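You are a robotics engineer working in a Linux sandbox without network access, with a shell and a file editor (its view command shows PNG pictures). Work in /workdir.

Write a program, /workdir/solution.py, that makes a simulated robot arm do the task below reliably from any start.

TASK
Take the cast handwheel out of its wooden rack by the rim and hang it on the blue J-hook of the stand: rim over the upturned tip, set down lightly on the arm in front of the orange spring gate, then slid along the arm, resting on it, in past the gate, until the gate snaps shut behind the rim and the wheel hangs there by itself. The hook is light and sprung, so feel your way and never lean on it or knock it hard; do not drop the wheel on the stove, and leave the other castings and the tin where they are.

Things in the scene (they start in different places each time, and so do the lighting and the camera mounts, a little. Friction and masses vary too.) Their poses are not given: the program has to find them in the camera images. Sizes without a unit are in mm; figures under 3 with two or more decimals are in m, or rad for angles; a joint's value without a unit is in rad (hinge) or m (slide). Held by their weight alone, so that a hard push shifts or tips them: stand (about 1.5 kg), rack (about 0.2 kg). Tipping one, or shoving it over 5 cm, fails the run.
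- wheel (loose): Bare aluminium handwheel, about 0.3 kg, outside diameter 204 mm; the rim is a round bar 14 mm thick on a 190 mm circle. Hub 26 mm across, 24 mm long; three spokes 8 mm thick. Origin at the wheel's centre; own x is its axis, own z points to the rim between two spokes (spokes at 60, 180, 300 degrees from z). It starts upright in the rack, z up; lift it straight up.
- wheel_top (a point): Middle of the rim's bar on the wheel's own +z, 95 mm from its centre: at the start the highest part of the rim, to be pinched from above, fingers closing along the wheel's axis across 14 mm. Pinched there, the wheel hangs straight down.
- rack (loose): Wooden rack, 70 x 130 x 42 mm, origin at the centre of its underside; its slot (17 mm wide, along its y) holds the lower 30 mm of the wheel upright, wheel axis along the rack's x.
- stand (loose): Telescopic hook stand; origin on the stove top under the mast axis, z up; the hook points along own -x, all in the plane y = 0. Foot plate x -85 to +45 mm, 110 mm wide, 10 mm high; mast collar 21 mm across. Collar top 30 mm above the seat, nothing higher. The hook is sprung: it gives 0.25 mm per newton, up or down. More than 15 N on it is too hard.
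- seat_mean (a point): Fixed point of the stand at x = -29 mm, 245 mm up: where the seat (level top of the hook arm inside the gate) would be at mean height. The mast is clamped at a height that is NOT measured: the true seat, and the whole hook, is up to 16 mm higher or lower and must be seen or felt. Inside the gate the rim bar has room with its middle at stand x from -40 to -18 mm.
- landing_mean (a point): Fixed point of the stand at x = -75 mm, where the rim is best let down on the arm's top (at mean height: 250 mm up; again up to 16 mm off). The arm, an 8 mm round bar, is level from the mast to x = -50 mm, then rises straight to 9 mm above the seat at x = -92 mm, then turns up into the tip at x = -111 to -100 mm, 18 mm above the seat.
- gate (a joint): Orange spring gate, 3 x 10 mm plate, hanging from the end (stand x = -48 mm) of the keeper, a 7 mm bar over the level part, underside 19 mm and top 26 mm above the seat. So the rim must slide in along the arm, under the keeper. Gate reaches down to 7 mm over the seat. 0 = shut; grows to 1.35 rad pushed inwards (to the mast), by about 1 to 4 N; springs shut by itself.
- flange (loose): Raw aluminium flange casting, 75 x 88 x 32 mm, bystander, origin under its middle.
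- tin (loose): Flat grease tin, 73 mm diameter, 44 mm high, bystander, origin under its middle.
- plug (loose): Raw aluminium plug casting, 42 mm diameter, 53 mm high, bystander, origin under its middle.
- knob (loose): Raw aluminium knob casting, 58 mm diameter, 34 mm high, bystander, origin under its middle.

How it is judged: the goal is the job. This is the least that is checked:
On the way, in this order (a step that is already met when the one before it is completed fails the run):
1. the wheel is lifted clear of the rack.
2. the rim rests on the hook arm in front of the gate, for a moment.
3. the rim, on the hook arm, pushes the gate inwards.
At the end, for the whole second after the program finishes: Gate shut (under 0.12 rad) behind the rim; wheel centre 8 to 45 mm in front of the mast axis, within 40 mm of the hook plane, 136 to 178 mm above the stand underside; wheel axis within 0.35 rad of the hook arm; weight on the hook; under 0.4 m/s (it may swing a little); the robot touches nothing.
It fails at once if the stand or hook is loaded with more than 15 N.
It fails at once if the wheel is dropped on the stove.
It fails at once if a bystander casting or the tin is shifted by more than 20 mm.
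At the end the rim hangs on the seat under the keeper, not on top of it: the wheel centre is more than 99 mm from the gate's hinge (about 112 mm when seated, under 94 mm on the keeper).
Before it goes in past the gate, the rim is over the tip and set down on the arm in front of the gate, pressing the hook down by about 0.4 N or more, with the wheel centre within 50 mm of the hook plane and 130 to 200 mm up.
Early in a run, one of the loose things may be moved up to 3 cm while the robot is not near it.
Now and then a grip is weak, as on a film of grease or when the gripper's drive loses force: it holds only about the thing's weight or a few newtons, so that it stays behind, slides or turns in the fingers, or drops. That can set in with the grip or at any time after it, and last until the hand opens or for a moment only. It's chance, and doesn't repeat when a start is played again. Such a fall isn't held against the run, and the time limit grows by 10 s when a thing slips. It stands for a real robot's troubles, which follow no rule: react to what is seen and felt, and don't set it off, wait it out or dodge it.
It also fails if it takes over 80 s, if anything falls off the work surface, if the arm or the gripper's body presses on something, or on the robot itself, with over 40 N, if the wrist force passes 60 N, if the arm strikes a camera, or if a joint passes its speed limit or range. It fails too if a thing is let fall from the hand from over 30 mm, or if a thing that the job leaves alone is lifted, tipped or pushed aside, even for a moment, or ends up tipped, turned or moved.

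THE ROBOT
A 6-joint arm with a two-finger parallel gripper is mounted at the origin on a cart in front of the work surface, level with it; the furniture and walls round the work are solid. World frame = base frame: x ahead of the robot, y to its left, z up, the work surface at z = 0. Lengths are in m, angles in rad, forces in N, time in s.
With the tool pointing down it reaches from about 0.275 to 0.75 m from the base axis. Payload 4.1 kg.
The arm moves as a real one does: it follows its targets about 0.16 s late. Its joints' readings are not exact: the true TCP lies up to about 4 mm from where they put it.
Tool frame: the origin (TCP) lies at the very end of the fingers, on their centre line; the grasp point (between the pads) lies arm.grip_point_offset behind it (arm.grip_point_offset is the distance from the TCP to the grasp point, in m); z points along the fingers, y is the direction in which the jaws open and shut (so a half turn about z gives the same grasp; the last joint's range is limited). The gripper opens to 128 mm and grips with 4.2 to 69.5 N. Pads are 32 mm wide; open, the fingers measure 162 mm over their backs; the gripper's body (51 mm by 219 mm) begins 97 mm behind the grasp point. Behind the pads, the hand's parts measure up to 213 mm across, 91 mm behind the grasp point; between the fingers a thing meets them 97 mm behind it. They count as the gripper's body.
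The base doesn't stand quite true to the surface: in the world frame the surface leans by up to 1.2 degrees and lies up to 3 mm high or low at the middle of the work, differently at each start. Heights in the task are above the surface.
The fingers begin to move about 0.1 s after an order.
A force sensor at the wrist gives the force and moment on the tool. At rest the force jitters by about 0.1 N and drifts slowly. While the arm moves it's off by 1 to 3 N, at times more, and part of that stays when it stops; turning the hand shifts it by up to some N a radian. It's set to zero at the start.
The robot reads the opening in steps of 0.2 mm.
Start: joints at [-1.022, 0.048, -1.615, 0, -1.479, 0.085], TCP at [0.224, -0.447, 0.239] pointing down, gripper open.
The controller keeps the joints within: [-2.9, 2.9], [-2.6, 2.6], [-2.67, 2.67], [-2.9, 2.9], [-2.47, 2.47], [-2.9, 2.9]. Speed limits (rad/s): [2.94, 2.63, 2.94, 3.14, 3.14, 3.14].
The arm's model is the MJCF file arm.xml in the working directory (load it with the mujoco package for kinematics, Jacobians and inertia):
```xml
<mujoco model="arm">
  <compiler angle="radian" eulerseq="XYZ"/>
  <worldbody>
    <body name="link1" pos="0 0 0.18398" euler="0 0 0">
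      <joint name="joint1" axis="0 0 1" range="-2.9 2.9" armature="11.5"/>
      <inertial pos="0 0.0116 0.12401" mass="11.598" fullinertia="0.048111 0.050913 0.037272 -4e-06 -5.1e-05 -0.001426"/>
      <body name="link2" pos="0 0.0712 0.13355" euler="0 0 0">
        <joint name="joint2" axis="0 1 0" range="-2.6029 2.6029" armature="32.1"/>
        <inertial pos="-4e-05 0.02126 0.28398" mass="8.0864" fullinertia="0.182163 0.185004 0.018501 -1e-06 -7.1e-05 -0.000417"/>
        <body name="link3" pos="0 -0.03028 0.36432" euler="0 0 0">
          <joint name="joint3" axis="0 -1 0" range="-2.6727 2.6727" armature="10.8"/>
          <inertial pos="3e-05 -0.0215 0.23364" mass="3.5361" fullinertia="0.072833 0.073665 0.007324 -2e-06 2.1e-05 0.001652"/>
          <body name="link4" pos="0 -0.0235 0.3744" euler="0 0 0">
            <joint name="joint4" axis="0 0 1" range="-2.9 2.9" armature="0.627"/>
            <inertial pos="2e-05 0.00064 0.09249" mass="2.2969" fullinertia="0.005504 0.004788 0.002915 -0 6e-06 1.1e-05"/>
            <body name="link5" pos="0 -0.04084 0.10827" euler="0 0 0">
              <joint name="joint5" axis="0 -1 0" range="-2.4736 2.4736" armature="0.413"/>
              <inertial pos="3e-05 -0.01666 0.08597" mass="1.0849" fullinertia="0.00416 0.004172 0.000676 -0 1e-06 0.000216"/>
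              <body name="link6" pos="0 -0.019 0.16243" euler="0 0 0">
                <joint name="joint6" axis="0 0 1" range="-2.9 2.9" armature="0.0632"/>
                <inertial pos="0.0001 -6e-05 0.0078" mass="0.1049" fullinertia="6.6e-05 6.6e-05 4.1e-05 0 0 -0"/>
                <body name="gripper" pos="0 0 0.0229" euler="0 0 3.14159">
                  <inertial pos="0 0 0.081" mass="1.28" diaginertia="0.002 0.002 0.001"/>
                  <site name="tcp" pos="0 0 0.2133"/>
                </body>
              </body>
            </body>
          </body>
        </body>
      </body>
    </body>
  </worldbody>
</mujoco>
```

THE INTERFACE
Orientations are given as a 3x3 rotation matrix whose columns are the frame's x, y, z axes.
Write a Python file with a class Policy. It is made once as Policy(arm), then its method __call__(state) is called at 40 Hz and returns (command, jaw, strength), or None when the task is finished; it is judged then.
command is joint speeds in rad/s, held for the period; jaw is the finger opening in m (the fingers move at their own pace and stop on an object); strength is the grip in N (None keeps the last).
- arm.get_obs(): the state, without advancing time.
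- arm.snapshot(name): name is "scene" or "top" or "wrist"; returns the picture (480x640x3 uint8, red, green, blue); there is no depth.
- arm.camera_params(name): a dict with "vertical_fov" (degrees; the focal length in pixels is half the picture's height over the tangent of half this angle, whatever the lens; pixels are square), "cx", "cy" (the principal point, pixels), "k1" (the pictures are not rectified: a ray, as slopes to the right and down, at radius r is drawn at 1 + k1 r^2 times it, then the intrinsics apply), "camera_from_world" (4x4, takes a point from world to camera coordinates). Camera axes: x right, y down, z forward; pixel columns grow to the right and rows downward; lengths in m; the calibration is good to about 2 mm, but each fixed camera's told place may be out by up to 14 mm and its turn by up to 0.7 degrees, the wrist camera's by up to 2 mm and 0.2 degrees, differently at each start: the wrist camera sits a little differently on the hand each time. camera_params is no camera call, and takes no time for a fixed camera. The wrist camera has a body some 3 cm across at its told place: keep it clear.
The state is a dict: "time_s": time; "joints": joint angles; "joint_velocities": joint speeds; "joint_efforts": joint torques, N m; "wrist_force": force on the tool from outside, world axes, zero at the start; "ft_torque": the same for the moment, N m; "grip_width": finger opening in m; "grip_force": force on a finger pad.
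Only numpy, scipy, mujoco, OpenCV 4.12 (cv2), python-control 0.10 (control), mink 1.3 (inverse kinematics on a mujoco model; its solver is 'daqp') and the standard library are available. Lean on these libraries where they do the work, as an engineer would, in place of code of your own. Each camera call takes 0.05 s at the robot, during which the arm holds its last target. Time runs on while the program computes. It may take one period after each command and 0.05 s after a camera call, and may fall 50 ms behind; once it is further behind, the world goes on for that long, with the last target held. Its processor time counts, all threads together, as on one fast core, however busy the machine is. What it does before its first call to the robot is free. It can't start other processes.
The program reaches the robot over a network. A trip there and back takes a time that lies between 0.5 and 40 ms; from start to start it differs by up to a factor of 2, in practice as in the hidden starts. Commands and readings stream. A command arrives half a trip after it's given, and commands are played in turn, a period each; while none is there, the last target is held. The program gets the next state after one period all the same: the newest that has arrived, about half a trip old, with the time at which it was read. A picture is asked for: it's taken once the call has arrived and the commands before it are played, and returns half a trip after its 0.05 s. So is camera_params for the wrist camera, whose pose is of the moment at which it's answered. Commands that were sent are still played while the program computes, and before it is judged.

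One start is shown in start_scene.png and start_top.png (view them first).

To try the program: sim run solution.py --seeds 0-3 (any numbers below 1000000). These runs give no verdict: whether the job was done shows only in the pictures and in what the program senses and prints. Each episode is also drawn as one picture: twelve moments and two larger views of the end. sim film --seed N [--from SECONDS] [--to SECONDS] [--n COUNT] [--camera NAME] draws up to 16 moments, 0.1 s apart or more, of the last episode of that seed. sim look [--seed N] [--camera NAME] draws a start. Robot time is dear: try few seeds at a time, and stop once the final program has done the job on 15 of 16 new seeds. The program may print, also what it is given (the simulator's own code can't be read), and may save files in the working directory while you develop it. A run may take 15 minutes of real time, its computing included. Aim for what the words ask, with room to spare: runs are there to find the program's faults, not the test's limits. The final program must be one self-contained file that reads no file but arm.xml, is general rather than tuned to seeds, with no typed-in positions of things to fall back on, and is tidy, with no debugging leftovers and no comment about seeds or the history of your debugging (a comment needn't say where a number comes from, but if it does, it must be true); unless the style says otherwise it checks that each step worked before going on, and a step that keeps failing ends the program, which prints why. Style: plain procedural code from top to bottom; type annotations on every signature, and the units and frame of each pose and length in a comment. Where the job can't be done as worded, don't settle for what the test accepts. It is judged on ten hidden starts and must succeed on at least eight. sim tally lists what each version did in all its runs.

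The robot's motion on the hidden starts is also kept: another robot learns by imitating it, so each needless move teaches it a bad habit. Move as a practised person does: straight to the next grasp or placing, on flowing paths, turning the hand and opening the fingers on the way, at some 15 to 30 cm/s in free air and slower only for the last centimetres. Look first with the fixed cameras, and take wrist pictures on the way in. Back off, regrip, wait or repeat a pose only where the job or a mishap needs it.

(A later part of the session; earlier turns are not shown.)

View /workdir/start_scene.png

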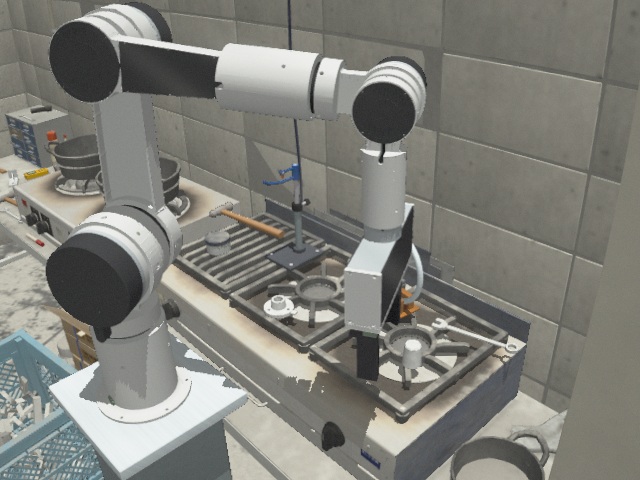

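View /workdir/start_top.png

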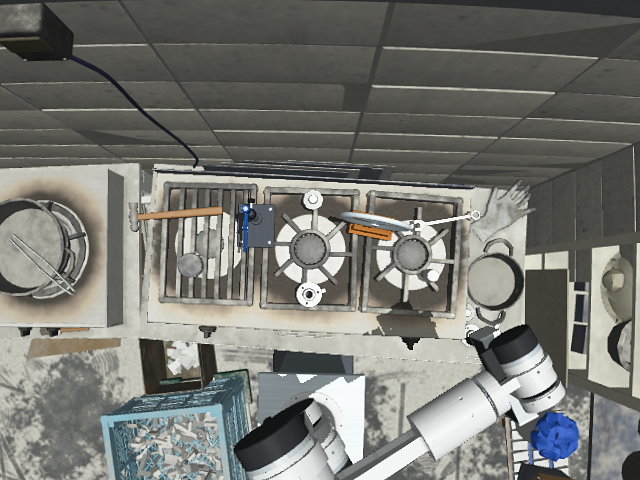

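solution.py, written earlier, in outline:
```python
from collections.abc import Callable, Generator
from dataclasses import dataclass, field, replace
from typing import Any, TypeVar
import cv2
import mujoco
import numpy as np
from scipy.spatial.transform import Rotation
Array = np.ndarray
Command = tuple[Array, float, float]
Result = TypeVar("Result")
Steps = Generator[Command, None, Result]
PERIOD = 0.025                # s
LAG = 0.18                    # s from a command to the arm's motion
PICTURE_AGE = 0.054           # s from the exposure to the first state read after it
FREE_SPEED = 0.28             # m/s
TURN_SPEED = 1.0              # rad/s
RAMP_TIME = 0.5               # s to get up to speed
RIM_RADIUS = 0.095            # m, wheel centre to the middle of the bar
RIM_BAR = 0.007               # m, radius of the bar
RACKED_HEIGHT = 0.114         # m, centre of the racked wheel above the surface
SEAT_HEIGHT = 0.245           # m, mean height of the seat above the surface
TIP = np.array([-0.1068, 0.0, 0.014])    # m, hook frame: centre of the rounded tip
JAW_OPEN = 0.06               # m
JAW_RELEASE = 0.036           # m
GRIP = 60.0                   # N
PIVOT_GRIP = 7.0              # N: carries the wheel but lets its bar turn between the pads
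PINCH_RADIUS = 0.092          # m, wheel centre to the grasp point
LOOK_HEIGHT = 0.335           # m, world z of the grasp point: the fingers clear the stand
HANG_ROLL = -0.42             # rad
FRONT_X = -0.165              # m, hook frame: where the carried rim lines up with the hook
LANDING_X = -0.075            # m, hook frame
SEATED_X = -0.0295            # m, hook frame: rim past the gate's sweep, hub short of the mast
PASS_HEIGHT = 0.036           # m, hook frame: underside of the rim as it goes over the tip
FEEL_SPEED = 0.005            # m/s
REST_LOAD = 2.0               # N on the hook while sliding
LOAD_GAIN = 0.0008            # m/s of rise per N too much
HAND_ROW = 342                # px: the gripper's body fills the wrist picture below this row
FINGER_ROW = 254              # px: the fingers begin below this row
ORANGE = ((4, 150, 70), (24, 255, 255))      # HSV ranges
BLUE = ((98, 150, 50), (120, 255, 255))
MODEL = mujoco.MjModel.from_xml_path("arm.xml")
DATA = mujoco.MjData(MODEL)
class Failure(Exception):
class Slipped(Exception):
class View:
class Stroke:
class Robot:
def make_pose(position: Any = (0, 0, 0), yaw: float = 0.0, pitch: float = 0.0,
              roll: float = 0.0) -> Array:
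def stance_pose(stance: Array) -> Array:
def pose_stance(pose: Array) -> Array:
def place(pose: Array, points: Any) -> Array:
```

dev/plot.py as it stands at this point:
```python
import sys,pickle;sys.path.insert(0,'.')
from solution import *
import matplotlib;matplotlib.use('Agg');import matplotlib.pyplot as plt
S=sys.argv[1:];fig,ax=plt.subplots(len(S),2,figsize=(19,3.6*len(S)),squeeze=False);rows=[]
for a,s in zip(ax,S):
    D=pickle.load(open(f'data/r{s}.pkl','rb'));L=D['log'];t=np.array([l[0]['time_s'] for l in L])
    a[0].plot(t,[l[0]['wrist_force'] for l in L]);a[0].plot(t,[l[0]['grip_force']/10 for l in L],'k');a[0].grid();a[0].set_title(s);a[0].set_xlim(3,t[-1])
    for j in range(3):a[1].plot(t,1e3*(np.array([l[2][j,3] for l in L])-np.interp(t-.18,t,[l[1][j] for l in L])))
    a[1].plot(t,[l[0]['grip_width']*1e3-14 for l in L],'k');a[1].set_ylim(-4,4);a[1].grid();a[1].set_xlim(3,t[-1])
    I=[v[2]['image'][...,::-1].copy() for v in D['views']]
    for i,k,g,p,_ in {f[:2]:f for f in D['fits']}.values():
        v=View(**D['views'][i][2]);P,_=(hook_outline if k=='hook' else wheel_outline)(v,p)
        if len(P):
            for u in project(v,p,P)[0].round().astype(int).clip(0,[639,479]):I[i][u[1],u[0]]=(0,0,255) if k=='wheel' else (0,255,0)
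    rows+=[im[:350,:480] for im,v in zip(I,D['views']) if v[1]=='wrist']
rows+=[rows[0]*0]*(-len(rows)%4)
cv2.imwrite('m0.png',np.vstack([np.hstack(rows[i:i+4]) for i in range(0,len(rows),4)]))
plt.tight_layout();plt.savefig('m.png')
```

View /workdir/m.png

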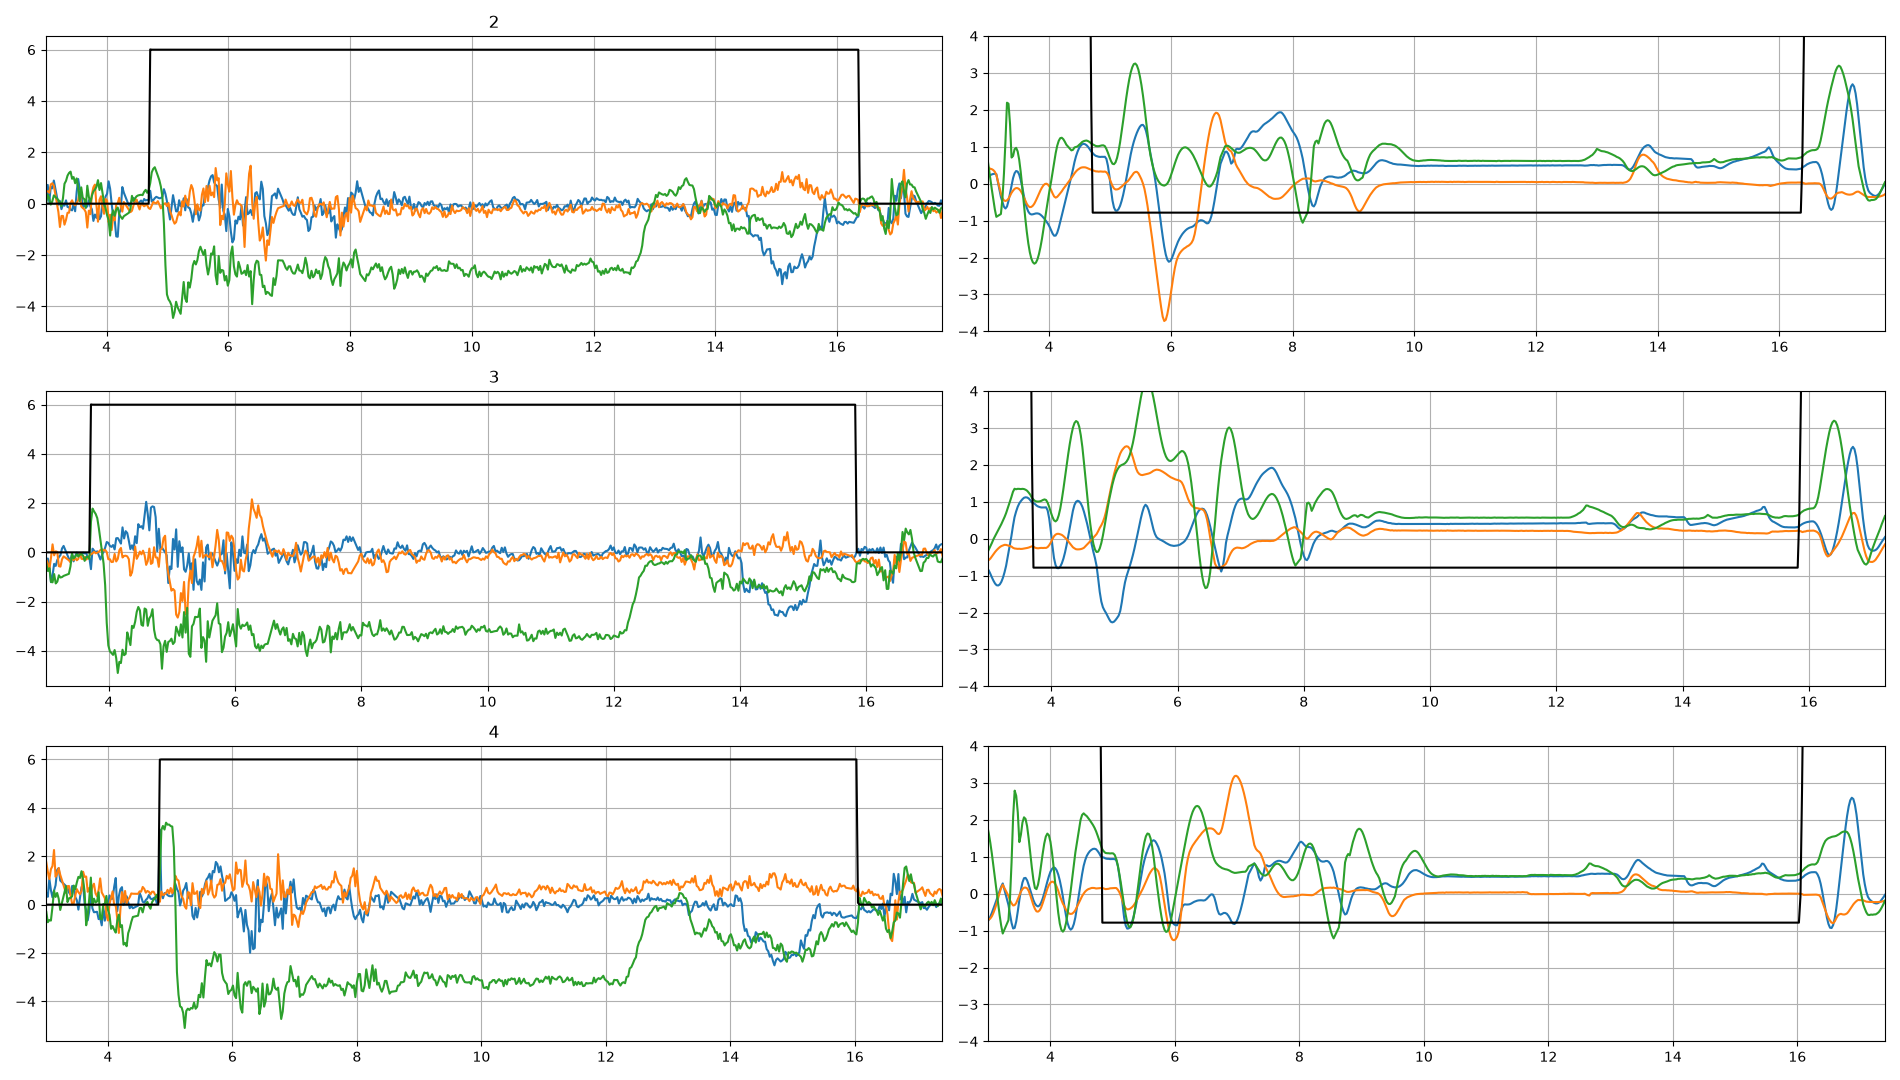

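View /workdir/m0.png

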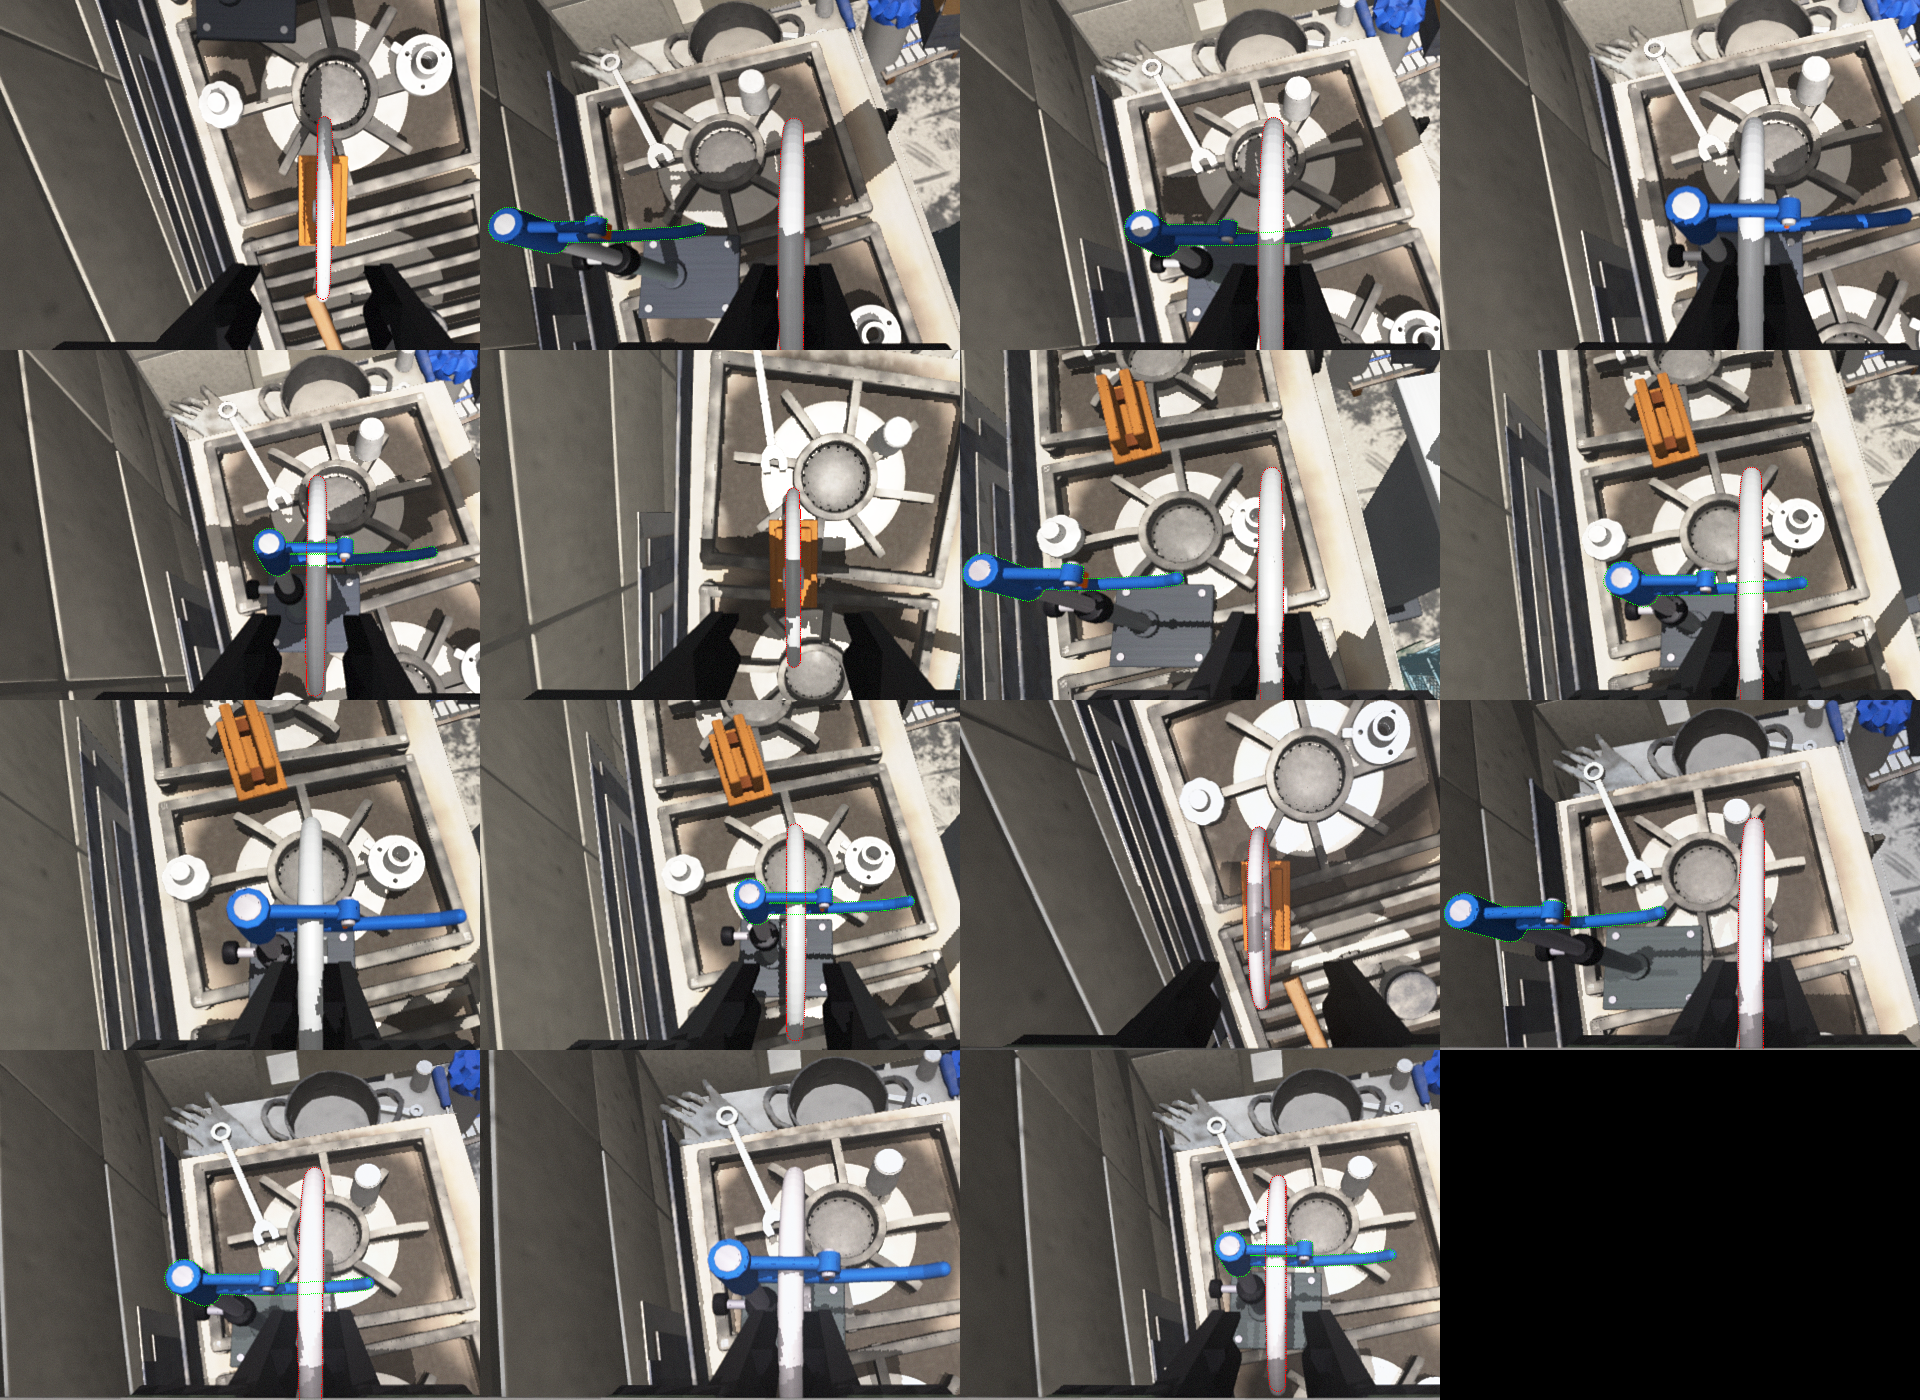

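```bash
cd /workdir; cat > dev/off.py <<'E'
import sys,pickle;sys.path.insert(0,'.')
import solution as S
from solution import *
np.set_printoptions(precision=4,suppress=True,linewidth=170)
S.tick=lambda r:iter(())
def run(g):
    try:
        while 1:next(g)
    except StopIteration as e:return e.value
def load(s):
    D=pickle.load(open(f'data/r{s}.pkl','rb'))
    return D,[View(**dict(v[2],gradients=[cv2.Sobel(v[2]['image'],cv2.CV_32F,*w,scale=1/8) for w in((1,0),(0,1))])) for v in D['views']]
E
cat > dev/f.py <<'E'
from off import *
for s in sys.argv[1:]:
    D,V=load(s)
    for v in V[3:6]:
      o=[]
      for row in(254,342):
        w,sup=run(fit_outline(None,[replace(v,last_row=row)],wheel_outline,v.hand@make_pose([0,0,-.093]),[.002,.005,.02,1e-4,.003,.003],[6,4,3,2,2,2,2,2]));o+=[pose_stance(np.linalg.inv(v.hand)@w)[:5],round(sup,2)]
      print(s,*o)
E
python dev/f.py 1 2 3 4
```

```text
Traceback (most recent call last):
  File "/workdir/dev/f.py", line 7, in <module>
    w,sup=run(fit_outline(None,[replace(v,last_row=row)],wheel_outline,v.hand@make_pose([0,0,-.093]),[.002,.005,.02,1e-4,.003,.003],[6,4,3,2,2,2,2,2]));o+=[pose_stance(np.linalg.inv(v.hand)@w)[:5],round(sup,2)]
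          ~~~^^^^^^^^^^^^^^^^^^^^^^^^^^^^^^^^^^^^^^^^^^^^^^^^^^^^^^^^^^^^^^^^^^^^^^^^^^^^^^^^^^^^^^^^^^^^^^^^^^^^^^^^^^^^^^^^^^^^^^^^^^^^^^^^^^^^^^^^^^
  File "/workdir/dev/off.py", line 8, in run
    while 1:next(g)
            ~~~~^^^
  File "/workdir/solution.py", line 411, in fit_outline
    matches = [match_edges(view, trace, pose, reach) for view in views]
               ~~~~~~~~~~~^^^^^^^^^^^^^^^^^^^^^^^^^^
  File "/workdir/solution.py", line 387, in match_edges
    right, down = (cv2.remap(gradient, grid, None, cv2.INTER_CUBIC) for gradient in view.gradients)
    ^^^^^^^^^^^
  File "/workdir/solution.py", line 387, in <genexpr>
    right, down = (cv2.remap(gradient, grid, None, cv2.INTER_CUBIC) for gradient in view.gradients)
                   ~~~~~~~~~^^^^^^^^^^^^^^^^^^^^^^^^^^^^^^^^^^^^^^^
cv2.error: OpenCV(4.12.0) /io/opencv/modules/imgproc/src/imgwarp.cpp:1713: error: (-215:Assertion failed) dst.cols < SHRT_MAX && dst.rows < SHRT_MAX && src.cols < SHRT_MAX && src.rows < SHRT_MAX in function 'remap'
```

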